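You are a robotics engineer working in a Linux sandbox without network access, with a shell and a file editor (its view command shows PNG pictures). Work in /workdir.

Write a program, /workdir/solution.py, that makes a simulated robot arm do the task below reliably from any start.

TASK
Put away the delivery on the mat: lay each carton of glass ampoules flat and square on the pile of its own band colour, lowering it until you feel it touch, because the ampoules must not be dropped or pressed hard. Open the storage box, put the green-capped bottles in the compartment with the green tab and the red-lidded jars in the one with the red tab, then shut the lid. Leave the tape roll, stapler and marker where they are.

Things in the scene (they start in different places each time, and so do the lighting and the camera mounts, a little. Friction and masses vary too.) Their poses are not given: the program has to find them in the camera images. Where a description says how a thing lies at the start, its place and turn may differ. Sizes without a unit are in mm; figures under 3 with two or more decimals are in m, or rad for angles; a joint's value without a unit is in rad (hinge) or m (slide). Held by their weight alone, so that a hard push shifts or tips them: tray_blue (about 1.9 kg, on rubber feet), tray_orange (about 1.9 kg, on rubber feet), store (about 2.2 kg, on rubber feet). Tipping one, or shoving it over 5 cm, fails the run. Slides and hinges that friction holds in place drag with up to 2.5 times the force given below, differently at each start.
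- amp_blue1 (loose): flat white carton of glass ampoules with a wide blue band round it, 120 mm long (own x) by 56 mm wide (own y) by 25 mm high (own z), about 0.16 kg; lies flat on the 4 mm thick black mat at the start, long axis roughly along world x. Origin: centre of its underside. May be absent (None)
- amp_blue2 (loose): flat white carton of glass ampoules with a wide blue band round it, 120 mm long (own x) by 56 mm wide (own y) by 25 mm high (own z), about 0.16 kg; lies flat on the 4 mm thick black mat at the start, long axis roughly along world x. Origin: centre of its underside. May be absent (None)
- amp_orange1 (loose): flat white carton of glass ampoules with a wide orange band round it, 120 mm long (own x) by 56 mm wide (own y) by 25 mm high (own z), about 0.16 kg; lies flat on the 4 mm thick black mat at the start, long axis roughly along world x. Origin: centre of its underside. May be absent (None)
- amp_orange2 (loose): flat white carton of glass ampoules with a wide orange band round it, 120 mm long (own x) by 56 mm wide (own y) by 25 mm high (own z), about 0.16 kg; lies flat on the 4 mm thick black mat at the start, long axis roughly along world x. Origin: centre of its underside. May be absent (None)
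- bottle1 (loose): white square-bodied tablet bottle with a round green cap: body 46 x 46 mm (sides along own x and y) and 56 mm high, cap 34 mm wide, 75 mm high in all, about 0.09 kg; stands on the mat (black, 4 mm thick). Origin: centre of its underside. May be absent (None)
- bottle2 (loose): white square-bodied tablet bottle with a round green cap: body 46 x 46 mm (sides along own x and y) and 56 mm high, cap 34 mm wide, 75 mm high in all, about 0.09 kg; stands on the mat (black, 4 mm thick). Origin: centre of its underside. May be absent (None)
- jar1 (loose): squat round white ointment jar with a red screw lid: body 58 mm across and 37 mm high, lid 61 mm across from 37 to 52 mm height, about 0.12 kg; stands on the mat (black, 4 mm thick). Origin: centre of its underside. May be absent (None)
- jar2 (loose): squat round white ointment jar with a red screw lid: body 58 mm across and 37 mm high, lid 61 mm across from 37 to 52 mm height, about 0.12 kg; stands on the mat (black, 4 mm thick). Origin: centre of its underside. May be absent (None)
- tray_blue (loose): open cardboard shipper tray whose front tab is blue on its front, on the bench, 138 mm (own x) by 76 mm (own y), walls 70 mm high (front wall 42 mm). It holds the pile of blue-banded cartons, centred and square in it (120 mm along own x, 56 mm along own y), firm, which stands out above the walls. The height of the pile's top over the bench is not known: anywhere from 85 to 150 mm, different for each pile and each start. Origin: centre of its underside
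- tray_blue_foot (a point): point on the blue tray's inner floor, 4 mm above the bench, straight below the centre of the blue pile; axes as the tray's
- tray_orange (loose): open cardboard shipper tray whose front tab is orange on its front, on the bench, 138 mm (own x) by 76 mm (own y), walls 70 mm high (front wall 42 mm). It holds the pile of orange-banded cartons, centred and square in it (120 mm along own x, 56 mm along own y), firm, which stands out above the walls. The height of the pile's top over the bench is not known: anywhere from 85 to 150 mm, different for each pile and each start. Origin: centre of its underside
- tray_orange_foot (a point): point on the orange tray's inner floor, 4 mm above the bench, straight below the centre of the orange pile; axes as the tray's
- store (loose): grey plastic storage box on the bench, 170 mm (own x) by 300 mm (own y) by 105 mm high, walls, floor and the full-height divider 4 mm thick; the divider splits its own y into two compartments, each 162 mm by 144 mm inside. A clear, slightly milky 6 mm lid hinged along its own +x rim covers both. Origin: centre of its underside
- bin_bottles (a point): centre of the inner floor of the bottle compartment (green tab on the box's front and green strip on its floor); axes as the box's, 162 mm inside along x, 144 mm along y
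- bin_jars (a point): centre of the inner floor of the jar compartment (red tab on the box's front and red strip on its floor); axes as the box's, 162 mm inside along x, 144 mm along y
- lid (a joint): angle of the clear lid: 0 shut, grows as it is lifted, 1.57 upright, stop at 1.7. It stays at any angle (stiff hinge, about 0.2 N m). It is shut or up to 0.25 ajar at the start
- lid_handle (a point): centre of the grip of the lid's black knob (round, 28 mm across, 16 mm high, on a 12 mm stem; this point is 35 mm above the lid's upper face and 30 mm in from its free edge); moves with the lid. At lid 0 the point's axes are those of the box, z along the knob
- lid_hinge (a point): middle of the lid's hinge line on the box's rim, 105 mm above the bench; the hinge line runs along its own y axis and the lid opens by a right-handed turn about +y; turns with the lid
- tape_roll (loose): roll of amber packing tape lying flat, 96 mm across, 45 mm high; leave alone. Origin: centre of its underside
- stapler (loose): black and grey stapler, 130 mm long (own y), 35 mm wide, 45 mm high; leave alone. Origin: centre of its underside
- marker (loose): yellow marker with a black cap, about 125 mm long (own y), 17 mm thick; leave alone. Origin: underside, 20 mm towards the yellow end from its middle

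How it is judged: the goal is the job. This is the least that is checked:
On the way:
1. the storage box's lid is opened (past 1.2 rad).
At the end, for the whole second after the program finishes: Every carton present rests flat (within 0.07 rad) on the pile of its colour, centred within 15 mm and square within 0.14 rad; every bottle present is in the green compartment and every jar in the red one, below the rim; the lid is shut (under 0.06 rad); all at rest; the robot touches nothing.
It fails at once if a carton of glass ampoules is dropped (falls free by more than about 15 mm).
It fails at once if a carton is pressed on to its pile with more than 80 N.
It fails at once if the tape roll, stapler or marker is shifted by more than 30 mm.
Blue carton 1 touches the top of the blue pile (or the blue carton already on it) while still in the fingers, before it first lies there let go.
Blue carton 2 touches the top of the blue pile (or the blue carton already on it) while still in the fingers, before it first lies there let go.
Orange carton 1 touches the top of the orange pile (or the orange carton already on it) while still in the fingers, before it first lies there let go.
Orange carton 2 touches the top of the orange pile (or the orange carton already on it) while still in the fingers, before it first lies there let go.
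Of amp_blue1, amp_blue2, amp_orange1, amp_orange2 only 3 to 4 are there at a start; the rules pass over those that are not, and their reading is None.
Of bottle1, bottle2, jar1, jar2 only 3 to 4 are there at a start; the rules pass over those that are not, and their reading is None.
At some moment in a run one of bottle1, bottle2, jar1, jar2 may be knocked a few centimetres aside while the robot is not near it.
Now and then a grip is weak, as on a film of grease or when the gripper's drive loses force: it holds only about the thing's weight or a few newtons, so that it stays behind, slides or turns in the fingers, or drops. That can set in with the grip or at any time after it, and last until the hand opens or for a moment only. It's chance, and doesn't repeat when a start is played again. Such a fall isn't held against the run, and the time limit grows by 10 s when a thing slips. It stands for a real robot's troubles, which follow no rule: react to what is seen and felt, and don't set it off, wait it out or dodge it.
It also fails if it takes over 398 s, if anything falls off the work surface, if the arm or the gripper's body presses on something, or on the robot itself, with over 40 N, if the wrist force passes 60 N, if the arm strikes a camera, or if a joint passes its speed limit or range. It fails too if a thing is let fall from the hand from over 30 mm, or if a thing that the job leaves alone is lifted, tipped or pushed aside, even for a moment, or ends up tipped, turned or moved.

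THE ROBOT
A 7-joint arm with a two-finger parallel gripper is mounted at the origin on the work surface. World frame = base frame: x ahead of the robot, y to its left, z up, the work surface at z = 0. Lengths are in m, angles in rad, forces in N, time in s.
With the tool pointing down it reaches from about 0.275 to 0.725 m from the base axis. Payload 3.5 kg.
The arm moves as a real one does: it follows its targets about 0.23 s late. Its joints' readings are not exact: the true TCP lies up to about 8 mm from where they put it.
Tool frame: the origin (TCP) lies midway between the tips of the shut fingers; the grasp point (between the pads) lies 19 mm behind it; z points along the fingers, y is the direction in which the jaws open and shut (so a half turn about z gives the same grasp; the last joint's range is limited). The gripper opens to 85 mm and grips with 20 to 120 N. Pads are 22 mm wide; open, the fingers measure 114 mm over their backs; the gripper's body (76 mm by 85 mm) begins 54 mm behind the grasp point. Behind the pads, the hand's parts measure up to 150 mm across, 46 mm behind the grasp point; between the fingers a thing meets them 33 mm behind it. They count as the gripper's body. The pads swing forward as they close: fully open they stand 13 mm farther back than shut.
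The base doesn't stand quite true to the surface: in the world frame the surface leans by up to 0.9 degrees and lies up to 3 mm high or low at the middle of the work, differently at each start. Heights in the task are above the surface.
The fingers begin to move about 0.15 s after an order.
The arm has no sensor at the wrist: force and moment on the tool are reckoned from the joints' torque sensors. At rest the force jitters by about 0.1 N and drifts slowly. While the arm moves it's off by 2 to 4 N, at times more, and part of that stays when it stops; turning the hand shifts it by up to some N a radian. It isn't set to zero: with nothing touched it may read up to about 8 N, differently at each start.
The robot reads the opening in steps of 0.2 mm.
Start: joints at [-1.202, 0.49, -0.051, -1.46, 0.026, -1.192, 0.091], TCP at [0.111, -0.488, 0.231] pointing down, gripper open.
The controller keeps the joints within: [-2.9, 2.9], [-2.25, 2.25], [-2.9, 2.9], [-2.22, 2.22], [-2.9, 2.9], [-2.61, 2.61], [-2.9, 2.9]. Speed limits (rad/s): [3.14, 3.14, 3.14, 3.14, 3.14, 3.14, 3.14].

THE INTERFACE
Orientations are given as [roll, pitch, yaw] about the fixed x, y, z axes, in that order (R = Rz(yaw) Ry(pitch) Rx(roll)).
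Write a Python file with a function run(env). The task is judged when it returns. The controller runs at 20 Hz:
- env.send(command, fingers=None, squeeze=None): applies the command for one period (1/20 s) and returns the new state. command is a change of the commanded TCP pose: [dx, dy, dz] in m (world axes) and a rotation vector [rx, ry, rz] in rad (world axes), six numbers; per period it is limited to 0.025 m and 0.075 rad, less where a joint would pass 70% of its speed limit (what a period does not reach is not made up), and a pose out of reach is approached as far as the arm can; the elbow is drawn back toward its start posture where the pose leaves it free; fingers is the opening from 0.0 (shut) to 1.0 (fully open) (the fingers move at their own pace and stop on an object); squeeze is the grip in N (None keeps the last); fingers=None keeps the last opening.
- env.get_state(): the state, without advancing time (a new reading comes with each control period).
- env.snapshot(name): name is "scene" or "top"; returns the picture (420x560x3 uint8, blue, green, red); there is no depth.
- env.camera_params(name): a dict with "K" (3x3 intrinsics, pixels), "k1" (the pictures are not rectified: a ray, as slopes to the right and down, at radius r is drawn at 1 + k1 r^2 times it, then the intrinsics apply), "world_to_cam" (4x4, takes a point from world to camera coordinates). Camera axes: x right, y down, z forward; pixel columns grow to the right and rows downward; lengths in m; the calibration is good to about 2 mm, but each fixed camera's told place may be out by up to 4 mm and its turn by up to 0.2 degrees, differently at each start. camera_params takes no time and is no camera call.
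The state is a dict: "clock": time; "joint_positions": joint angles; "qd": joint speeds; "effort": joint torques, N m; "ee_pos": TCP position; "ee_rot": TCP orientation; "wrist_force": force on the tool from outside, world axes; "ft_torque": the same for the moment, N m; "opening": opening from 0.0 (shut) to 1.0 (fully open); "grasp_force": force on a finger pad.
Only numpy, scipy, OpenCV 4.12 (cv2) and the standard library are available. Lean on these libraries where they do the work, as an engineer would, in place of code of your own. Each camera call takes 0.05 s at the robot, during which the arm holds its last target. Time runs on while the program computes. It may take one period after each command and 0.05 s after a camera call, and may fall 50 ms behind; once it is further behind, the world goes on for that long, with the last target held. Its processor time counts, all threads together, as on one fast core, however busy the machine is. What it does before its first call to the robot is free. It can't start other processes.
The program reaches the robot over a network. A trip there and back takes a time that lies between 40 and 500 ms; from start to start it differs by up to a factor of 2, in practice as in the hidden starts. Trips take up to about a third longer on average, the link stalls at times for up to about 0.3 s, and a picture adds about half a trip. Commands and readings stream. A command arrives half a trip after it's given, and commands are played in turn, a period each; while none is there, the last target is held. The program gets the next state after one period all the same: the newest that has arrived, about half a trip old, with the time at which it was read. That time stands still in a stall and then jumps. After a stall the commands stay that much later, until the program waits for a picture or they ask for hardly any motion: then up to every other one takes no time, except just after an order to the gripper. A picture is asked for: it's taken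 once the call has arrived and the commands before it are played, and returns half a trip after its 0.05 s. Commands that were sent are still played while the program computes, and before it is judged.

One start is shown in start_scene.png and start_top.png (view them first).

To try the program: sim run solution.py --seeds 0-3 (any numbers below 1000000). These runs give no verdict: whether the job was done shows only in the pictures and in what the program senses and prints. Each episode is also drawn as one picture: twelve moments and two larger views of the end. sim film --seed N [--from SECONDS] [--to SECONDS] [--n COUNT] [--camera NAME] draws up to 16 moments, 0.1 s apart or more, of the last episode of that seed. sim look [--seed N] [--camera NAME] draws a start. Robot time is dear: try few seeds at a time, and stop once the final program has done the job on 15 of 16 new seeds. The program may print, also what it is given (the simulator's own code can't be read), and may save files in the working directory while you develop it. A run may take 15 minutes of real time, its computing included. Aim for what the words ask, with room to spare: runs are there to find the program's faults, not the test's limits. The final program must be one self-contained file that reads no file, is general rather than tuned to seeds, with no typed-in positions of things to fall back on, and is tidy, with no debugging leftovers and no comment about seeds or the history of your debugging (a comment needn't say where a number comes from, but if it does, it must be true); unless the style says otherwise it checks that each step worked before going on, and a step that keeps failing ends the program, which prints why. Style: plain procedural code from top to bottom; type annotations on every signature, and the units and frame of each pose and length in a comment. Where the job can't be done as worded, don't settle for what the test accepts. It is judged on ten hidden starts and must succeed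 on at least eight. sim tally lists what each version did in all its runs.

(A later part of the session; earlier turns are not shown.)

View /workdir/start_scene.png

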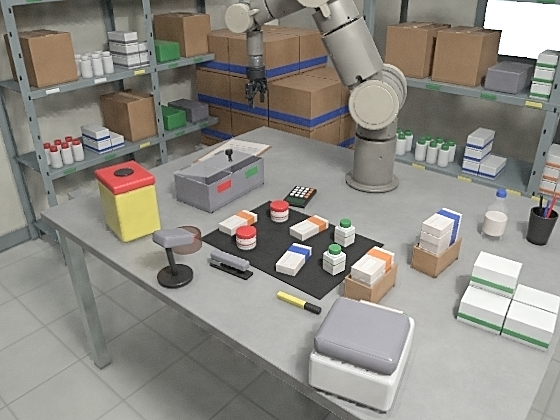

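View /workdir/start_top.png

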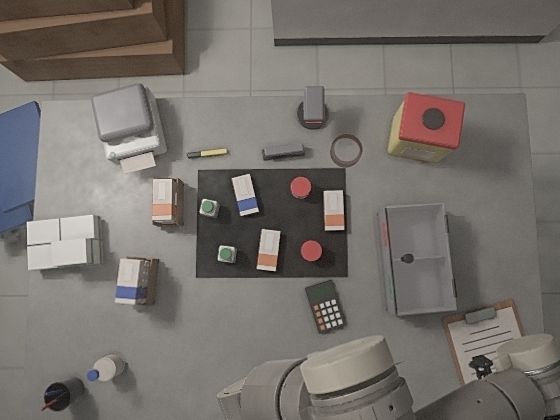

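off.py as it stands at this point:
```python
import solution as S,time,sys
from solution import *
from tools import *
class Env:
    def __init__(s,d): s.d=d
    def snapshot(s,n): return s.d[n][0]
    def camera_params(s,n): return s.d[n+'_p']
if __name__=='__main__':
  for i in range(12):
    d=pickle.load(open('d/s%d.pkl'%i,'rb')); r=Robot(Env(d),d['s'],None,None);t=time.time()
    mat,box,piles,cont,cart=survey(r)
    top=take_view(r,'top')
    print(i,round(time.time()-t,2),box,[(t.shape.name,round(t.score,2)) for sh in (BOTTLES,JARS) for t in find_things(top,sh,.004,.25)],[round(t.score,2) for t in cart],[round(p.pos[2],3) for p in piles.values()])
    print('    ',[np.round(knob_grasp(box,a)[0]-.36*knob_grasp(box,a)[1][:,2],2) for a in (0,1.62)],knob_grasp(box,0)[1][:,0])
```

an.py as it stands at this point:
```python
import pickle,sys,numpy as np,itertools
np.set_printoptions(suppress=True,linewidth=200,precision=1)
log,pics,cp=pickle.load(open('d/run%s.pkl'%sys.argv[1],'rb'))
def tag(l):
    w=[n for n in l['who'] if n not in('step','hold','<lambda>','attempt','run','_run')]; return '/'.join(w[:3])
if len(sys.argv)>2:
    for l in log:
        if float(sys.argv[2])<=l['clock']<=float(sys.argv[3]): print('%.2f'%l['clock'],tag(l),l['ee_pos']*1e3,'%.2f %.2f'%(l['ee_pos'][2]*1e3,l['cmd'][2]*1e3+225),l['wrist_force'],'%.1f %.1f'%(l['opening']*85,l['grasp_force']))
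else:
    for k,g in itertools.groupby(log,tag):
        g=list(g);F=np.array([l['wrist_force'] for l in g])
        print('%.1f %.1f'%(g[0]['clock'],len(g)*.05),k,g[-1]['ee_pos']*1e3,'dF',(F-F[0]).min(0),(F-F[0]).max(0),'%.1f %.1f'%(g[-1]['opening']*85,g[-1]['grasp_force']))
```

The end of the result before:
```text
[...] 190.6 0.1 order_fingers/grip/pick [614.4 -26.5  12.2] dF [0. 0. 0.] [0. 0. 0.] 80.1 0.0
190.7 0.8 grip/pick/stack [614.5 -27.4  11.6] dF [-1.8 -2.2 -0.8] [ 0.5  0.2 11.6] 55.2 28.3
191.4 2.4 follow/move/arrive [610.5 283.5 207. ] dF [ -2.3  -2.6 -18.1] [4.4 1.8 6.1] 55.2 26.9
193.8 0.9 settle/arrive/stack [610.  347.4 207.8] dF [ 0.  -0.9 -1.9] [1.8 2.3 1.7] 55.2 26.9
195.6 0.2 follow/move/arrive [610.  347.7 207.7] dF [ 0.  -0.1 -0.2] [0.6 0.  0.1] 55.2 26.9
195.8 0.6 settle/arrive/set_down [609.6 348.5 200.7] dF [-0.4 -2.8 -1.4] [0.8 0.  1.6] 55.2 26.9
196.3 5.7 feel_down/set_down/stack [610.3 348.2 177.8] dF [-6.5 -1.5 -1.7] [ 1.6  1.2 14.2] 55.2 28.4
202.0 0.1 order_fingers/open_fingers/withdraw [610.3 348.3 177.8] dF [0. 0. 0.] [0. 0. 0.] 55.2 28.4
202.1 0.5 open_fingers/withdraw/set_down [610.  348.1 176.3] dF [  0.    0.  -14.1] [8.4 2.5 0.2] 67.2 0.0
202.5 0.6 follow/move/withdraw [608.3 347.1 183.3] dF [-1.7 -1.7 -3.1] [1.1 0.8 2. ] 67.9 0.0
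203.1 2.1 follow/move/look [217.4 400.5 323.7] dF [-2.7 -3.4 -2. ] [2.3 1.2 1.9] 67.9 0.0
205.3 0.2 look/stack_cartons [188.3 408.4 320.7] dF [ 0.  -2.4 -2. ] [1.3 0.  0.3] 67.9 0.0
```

```bash
cd /workdir; python3 - <<'E'
import pickle,numpy as np,cv2
np.set_printoptions(suppress=True,linewidth=200,precision=2)
log,pics,cp=pickle.load(open('d/run0.pkl','rb'))
for l in log[::3]:
    if np.abs(l['qd']).max()>1.6: print(round(l['clock'],1),l['qd'],l['joint_positions'])
Q=np.array([l['joint_positions'] for l in log]);print(Q.min(0),Q.max(0))
print([(i,p[0],p[-1],round(p[2]['clock'])) for i,p in enumerate(pics)])
def crop(p):
    from off import project,View
    v=View(p[0],None,cp[p[0]]['K'],cp[p[0]]['k1'],cp[p[0]]['world_to_cam']);u=project(v,p[2]['ee_pos'])
    return cv2.warpAffine(p[1],np.array([[5,0,200-5*u[0]],[0,5,200-5*u[1]]]),(400,400),flags=cv2.INTER_CUBIC)
a=[crop(p) for p in pics if p[-1] in('stack','sight_hand')]
b=[cv2.resize(p[1][170:330,330:490] if p[0]=='top' else p[1][100:260,150:310],(400,400),interpolation=cv2.INTER_CUBIC) for p in pics if p[-1]=='look']
cv2.imwrite('d/a.png',np.vstack([np.hstack(a[:4]),np.hstack(a[4:8]),np.hstack(b[0:2]+b[8:10])]))
E
python3 an.py 0 95.2 98.4 | awk 'NR%4==0';python3 an.py 0 176.5 180
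```

View /workdir/d/a.png

```text
23.6 [-1.3  -0.31 -0.36 -0.06  0.64  0.45 -1.78] [ 0.73  0.26 -0.3  -1.65 -0.15 -1.37  0.47]
23.7 [-1.65  0.03 -0.21  0.28  0.85  0.11 -2.04] [ 0.55  0.24 -0.33 -1.64 -0.05 -1.33  0.23]
23.9 [-2.03  0.49  0.07  0.78  0.96 -0.49 -2.03] [ 0.22  0.28 -0.35 -1.54  0.11 -1.36 -0.14]
24.0 [-2.05  0.75  0.43  1.1   0.75 -0.86 -1.55] [-0.07  0.37 -0.31 -1.41  0.23 -1.46 -0.39]
24.1 [-1.98  0.79  0.51  1.18  0.66 -0.94 -1.35] [-0.16  0.4  -0.29 -1.36  0.26 -1.49 -0.45]
136.1 [-0.63 -0.31 -0.14 -0.48  0.05  0.15 -1.74] [-0.72  0.41  0.05 -1.31  0.   -1.42  0.23]
136.2 [-0.73 -0.21 -0.13 -0.33  0.03  0.1  -1.89] [-0.83  0.37  0.02 -1.38  0.01 -1.4  -0.06]
136.4 [-0.73 -0.1  -0.1  -0.16  0.01  0.05 -1.78] [-0.94  0.34  0.01 -1.42  0.01 -1.38 -0.34]
[-1.25  0.01 -0.35 -1.81 -0.31 -2.07 -0.94] [ 1.36  0.99  0.56 -0.66  0.37 -0.57  1.12]
[(0, 'top', 'survey', 0), (1, 'scene', 'survey', 1), (2, 'top', 'sight_hand', 22), (3, 'top', 'sight_hand', 30), (4, 'top', 'look', 46), (5, 'scene', 'look', 46), (6, 'top', 'look', 47), (7, 'scene', 'look', 48), (8, 'scene', 'pick', 54), (9, 'top', 'look', 69), (10, 'scene', 'look', 69), (11, 'scene', 'pick', 75), (12, 'top', 'look', 91), (13, 'scene', 'look', 91), (14, 'scene', 'pick', 99), (15, 'top', 'look', 116), (16, 'scene', 'look', 116), (17, 'top', 'look', 137), (18, 'scene', 'look', 137), (19, 'top', 'look', 138), (20, 'scene', 'look', 139), (21, 'scene', 'pick', 147), (22, 'top', 'stack', 152), (23, 'scene', 'stack', 152), (24, 'top', 'look', 162), (25, 'scene', 'look', 162), (26, 'scene', 'pick', 167), (27, 'top', 'stack', 172), (28, 'scene', 'stack', 173), (29, 'top', 'look', 183), (30, 'scene', 'look', 184), (31, 'scene', 'pick', 189), (32, 'top', 'stack', 195), (33, 'scene', 'stack', 196), (34, 'top', 'look', 206), (35, 'scene', 'look', 206)]
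95.40 settle/arrive/pick [454.9 207.7 213. ] 212.96 141.18 [-1.6 -0.1 -3.5] 84.9 0.0
95.58 settle/arrive/pick [454.1 208.3 171.6] 171.56 141.18 [-3.3 -1.4 -2.6] 84.9 0.0
95.80 settle/arrive/pick [454.5 207.7 152.5] 152.48 141.18 [-3.9 -1.2 -3.9] 84.9 0.0
96.00 settle/arrive/pick [453.3 206.5 148.3] 148.35 141.18 [-4.8 -0.5 -0.9] 84.9 0.0
96.19 settle/arrive/pick [454.1 206.9 147.9] 147.86 141.18 [-5.7 -1.5 -2.8] 84.9 0.0
96.39 settle/arrive/pick [454.2 207.  147.6] 147.55 141.18 [-5.1 -1.5 -3.4] 84.9 0.0
96.57 settle/arrive/pick [454.5 207.2 147.5] 147.50 141.18 [-6.3 -0.9 -3. ] 84.9 0.0
96.79 settle/arrive/pick [454.3 207.  147.5] 147.45 141.18 [-5.6 -0.9 -3.5] 84.9 0.0
97.00 settle/arrive/pick [454.2 206.9 147.4] 147.44 141.18 [-5.3 -0.7 -3.4] 84.9 0.0
97.20 settle/arrive/pick [454.2 206.9 147.4] 147.44 141.18 [-4.9 -1.2 -3.1] 84.9 0.0
97.38 settle/arrive/pick [454.2 206.9 147.4] 147.44 141.18 [-5.  -1.2 -3.2] 84.9 0.0
97.57 settle/arrive/pick [454.1 206.9 147.4] 147.44 141.18 [-4.7 -0.9 -2.8] 84.9 0.0
97.79 settle/arrive/pick [454.1 206.9 147.5] 147.45 141.18 [-4.8 -0.9 -2.9] 84.9 0.0
97.96 settle/arrive/pick [454.1 206.9 147.4] 147.43 141.18 [-4.6 -0.8 -2.9] 84.9 0.0
98.20 follow/move/arrive [454.1 206.9 147.4] 147.43 141.18 [-4.5 -0.8 -3. ] 84.9 0.0
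98.40 settle/arrive/pick [454.1 206.9 147.4] 147.44 141.19 [-4.5 -0.8 -2.9] 84.9 0.0
176.52 feel_down/set_down/stack [430.5 339.1 117.4] 117.43 109.66 [-4.  -1.4 -3. ] 55.2 26.9
176.55 feel_down/set_down/stack [430.6 339.2 117.3] 117.33 109.51 [-3.8 -0.7 -2.5] 55.2 26.9
176.62 feel_down/set_down/stack [430.6 339.2 117.1] 117.10 109.36 [-3.5 -0.9 -2.6] 55.2 26.9
176.65 feel_down/set_down/stack [430.6 339.2 117. ] 116.99 109.21 [-3.3 -0.8 -2.2] 55.2 26.9
176.68 feel_down/set_down/stack [430.6 339.2 116.9] 116.92 109.06 [-3.2 -0.6 -2.3] 55.2 26.9
176.77 feel_down/set_down/stack [430.6 339.2 116.6] 116.62 108.91 [-3.5  0.1 -2.2] 55.2 26.9
176.82 feel_down/set_down/stack [430.6 339.2 116.5] 116.46 108.76 [-3.4  0.4 -2. ] 55.2 26.9
176.85 feel_down/set_down/stack [430.6 339.2 116.4] 116.35 108.61 [-3.7 -0.2 -2.2] 55.2 26.9
176.92 feel_down/set_down/stack [430.6 339.2 116.2] 116.15 108.46 [-3.9 -0.6 -2.8] 55.2 26.9
176.97 feel_down/set_down/stack [430.6 339.2 116. ] 116.01 108.31 [-3.8 -0.5 -3.5] 55.2 26.9
177.02 feel_down/set_down/stack [430.6 339.2 115.9] 115.85 108.16 [-3.8 -0.7 -3.8] 55.2 26.9
177.07 feel_down/set_down/stack [430.6 339.2 115.7] 115.69 108.01 [-3.6 -0.1 -3.7] 55.2 26.9
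177.12 feel_down/set_down/stack [430.5 339.2 115.5] 115.54 107.86 [-3.3  0.6 -3.8] 55.2 26.9
177.17 feel_down/set_down/stack [430.5 339.2 115.4] 115.39 107.71 [-3.4  0.7 -4. ] 55.2 26.9
177.22 feel_down/set_down/stack [430.5 339.2 115.2] 115.25 107.56 [-3.9  0.9 -4.6] 55.2 26.9
177.27 feel_down/set_down/stack [430.5 339.2 115.1] 115.09 107.41 [-3.8  0.4 -4. ] 55.2 26.9
177.31 feel_down/set_down/stack [430.5 339.2 115. ] 114.96 107.26 [-3.9  0.2 -3.9] 55.2 26.9
177.37 feel_down/set_down/stack [430.5 339.2 114.8] 114.79 107.11 [-4.   0.4 -3.8] 55.2 26.9
177.42 feel_down/set_down/stack [430.5 339.2 114.6] 114.63 106.96 [-3.7  0.5 -3.7] 55.2 26.9
177.47 feel_down/set_down/stack [430.6 339.2 114.5] 114.49 106.81 [-4.   0.1 -4.1] 55.2 26.9
177.52 feel_down/set_down/stack [430.6 339.2 114.3] 114.33 106.66 [-4.   0.2 -4.1] 55.2 26.9
177.57 feel_down/set_down/stack [430.5 339.2 114.2] 114.18 106.51 [-4.1  0.5 -3.7] 55.2 26.9
177.62 feel_down/set_down/stack [430.6 339.2 114. ] 114.01 106.36 [-4.3  0.9 -4.3] 55.2 26.9
177.67 feel_down/set_down/stack [430.6 339.2 113.9] 113.89 106.21 [-4.3  0.6 -4.1] 55.2 26.9
177.72 feel_down/set_down/stack [430.6 339.2 113.7] 113.73 106.06 [-4.3  0.2 -3.8] 55.2 26.9
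177.73 feel_down/set_down/stack [430.6 339.2 113.7] 113.69 105.91 [-4.4  0.1 -3.7] 55.2 26.9
177.79 feel_down/set_down/stack [430.6 339.2 113.5] 113.51 105.76 [-4.6  0.4 -3.7] 55.2 26.9
177.87 feel_down/set_down/stack [430.6 339.2 113.3] 113.29 105.61 [-4.1  0.1 -3.9] 55.2 26.9
177.91 feel_down/set_down/stack [430.5 339.2 113.2] 113.16 105.46 [-4.  -0.1 -3.8] 55.2 26.9
177.96 feel_down/set_down/stack [430.6 339.2 113. ] 113.01 105.31 [-4.1 -0.3 -3.5] 55.2 26.9
178.03 feel_down/set_down/stack [430.5 339.2 112.8] 112.82 105.16 [-3.6 -0.7 -3.9] 55.2 26.9
178.07 feel_down/set_down/stack [430.6 339.2 112.7] 112.66 105.01 [-3.4 -0.2 -4.3] 55.2 26.9
178.12 feel_down/set_down/stack [430.6 339.2 112.5] 112.54 104.86 [-3.5  0.  -4.6] 55.2 26.9
178.17 feel_down/set_down/stack [430.5 339.2 112.4] 112.38 104.71 [-3.2  0.4 -4.6] 55.2 26.9
178.18 feel_down/set_down/stack [430.5 339.2 112.4] 112.35 104.56 [-3.2  0.5 -4.7] 55.2 26.9
178.22 feel_down/set_down/stack [430.6 339.2 112.2] 112.21 104.41 [-2.8  0.5 -4.5] 55.2 26.9
178.28 feel_down/set_down/stack [430.6 339.2 112.1] 112.06 104.26 [-3.3  0.8 -4.3] 55.2 26.9
178.37 feel_down/set_down/stack [430.5 339.2 111.8] 111.79 104.11 [-3.5  0.8 -4.1] 55.2 26.9
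178.42 feel_down/set_down/stack [430.6 339.2 111.6] 111.64 103.96 [-2.6  0.8 -4.1] 55.2 26.9
178.47 feel_down/set_down/stack [430.6 339.2 111.5] 111.49 103.81 [-3.2  0.9 -4. ] 55.2 26.9
178.52 feel_down/set_down/stack [430.6 339.2 111.3] 111.33 103.66 [-3.5  0.9 -4. ] 55.2 26.9
178.57 feel_down/set_down/stack [430.6 339.2 111.2] 111.19 103.51 [-3.7  0.9 -3.6] 55.2 26.9
178.62 feel_down/set_down/stack [430.6 339.2 111. ] 111.04 103.36 [-3.5  0.7 -3.4] 55.2 26.9
178.65 feel_down/set_down/stack [430.6 339.2 110.9] 110.93 103.21 [-3.6  0.5 -3.5] 55.2 26.9
178.72 feel_down/set_down/stack [430.6 339.2 110.7] 110.73 103.06 [-3.3  0.8 -4.3] 55.2 26.9
178.77 feel_down/set_down/stack [430.6 339.2 110.6] 110.60 102.91 [-3.9  0.5 -3.7] 55.2 26.9
178.81 feel_down/set_down/stack [430.5 339.3 110.5] 110.50 102.76 [-4.5  0.1 -3.5] 55.2 27.0
178.86 feel_down/set_down/stack [430.6 339.3 110.4] 110.42 102.61 [-5.   0.4 -2.8] 55.2 27.0
178.91 feel_down/set_down/stack [430.6 339.3 110.4] 110.37 102.46 [-5.8  0.6 -0.8] 55.2 27.2
178.97 feel_down/set_down/stack [430.6 339.3 110.4] 110.35 102.31 [-6.5  0.4  1.5] 55.2 27.5
179.01 feel_down/set_down/stack [430.6 339.2 110.3] 110.33 103.49 [-6.9  0.4  3.3] 55.2 27.7
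179.07 feel_down/set_down/stack [430.6 339.3 110.3] 110.32 103.49 [-7.4 -0.   6. ] 55.2 27.9
179.07 feel_down/set_down/stack [430.6 339.3 110.3] 110.30 103.49 [-7.6 -0.   6.2] 55.2 27.9
179.16 feel_down/set_down/stack [430.6 339.3 110.3] 110.28 103.49 [-8.1 -0.2  8.5] 55.2 28.2
179.22 feel_down/set_down/stack [430.6 339.3 110.3] 110.27 103.49 [-8.6 -0.6 10.7] 55.2 28.4
179.25 feel_down/set_down/stack [430.7 339.3 110.3] 110.26 103.49 [-8.9 -0.6 11.8] 55.2 28.5
179.30 feel_down/set_down/stack [430.7 339.3 110.3] 110.25 103.49 [-9.3 -0.9 12.9] 55.2 28.6
179.35 feel_down/set_down/stack [430.7 339.3 110.3] 110.26 103.49 [-9.2 -1.  12.9] 55.2 28.6
179.40 feel_down/set_down/stack [430.7 339.3 110.3] 110.25 103.49 [-9.4 -1.1 12.9] 55.2 28.6
179.46 feel_down/set_down/stack [430.6 339.3 110.2] 110.24 103.49 [-9.5 -1.2 13.2] 55.2 28.6
179.52 feel_down/set_down/stack [430.7 339.3 110.3] 110.25 103.49 [-9.6 -1.3 13.4] 55.2 28.6
179.57 feel_down/set_down/stack [430.7 339.3 110.2] 110.24 103.49 [-9.6 -1.3 13.4] 55.2 28.6
179.60 feel_down/set_down/stack [430.7 339.3 110.2] 110.25 103.49 [-9.7 -1.3 13.6] 55.2 28.7
179.67 feel_down/set_down/stack [430.7 339.3 110.2] 110.24 103.49 [-9.7 -1.3 13.6] 55.2 28.7
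179.71 feel_down/set_down/stack [430.6 339.3 110.2] 110.23 103.49 [-9.8 -1.2 13.7] 55.2 28.7
179.76 order_fingers/open_fingers/withdraw [430.7 339.3 110.2] 110.23 103.49 [-9.8 -1.4 13.9] 55.2 28.7
179.80 open_fingers/withdraw/set_down [430.7 339.3 110.2] 110.24 103.49 [-9.8 -1.5 13.9] 55.2 28.7
179.87 open_fingers/withdraw/set_down [430.7 339.3 110.2] 110.23 103.49 [-9.9 -1.5 14. ] 55.2 28.7
179.91 open_fingers/withdraw/set_down [430.7 339.3 110.2] 110.23 103.49 [-9.9 -1.6 14. ] 55.2 28.7
179.97 open_fingers/withdraw/set_down [430.7 339.3 110.2] 110.23 103.49 [-9.9 -1.6 14.2] 55.2 28.7
```

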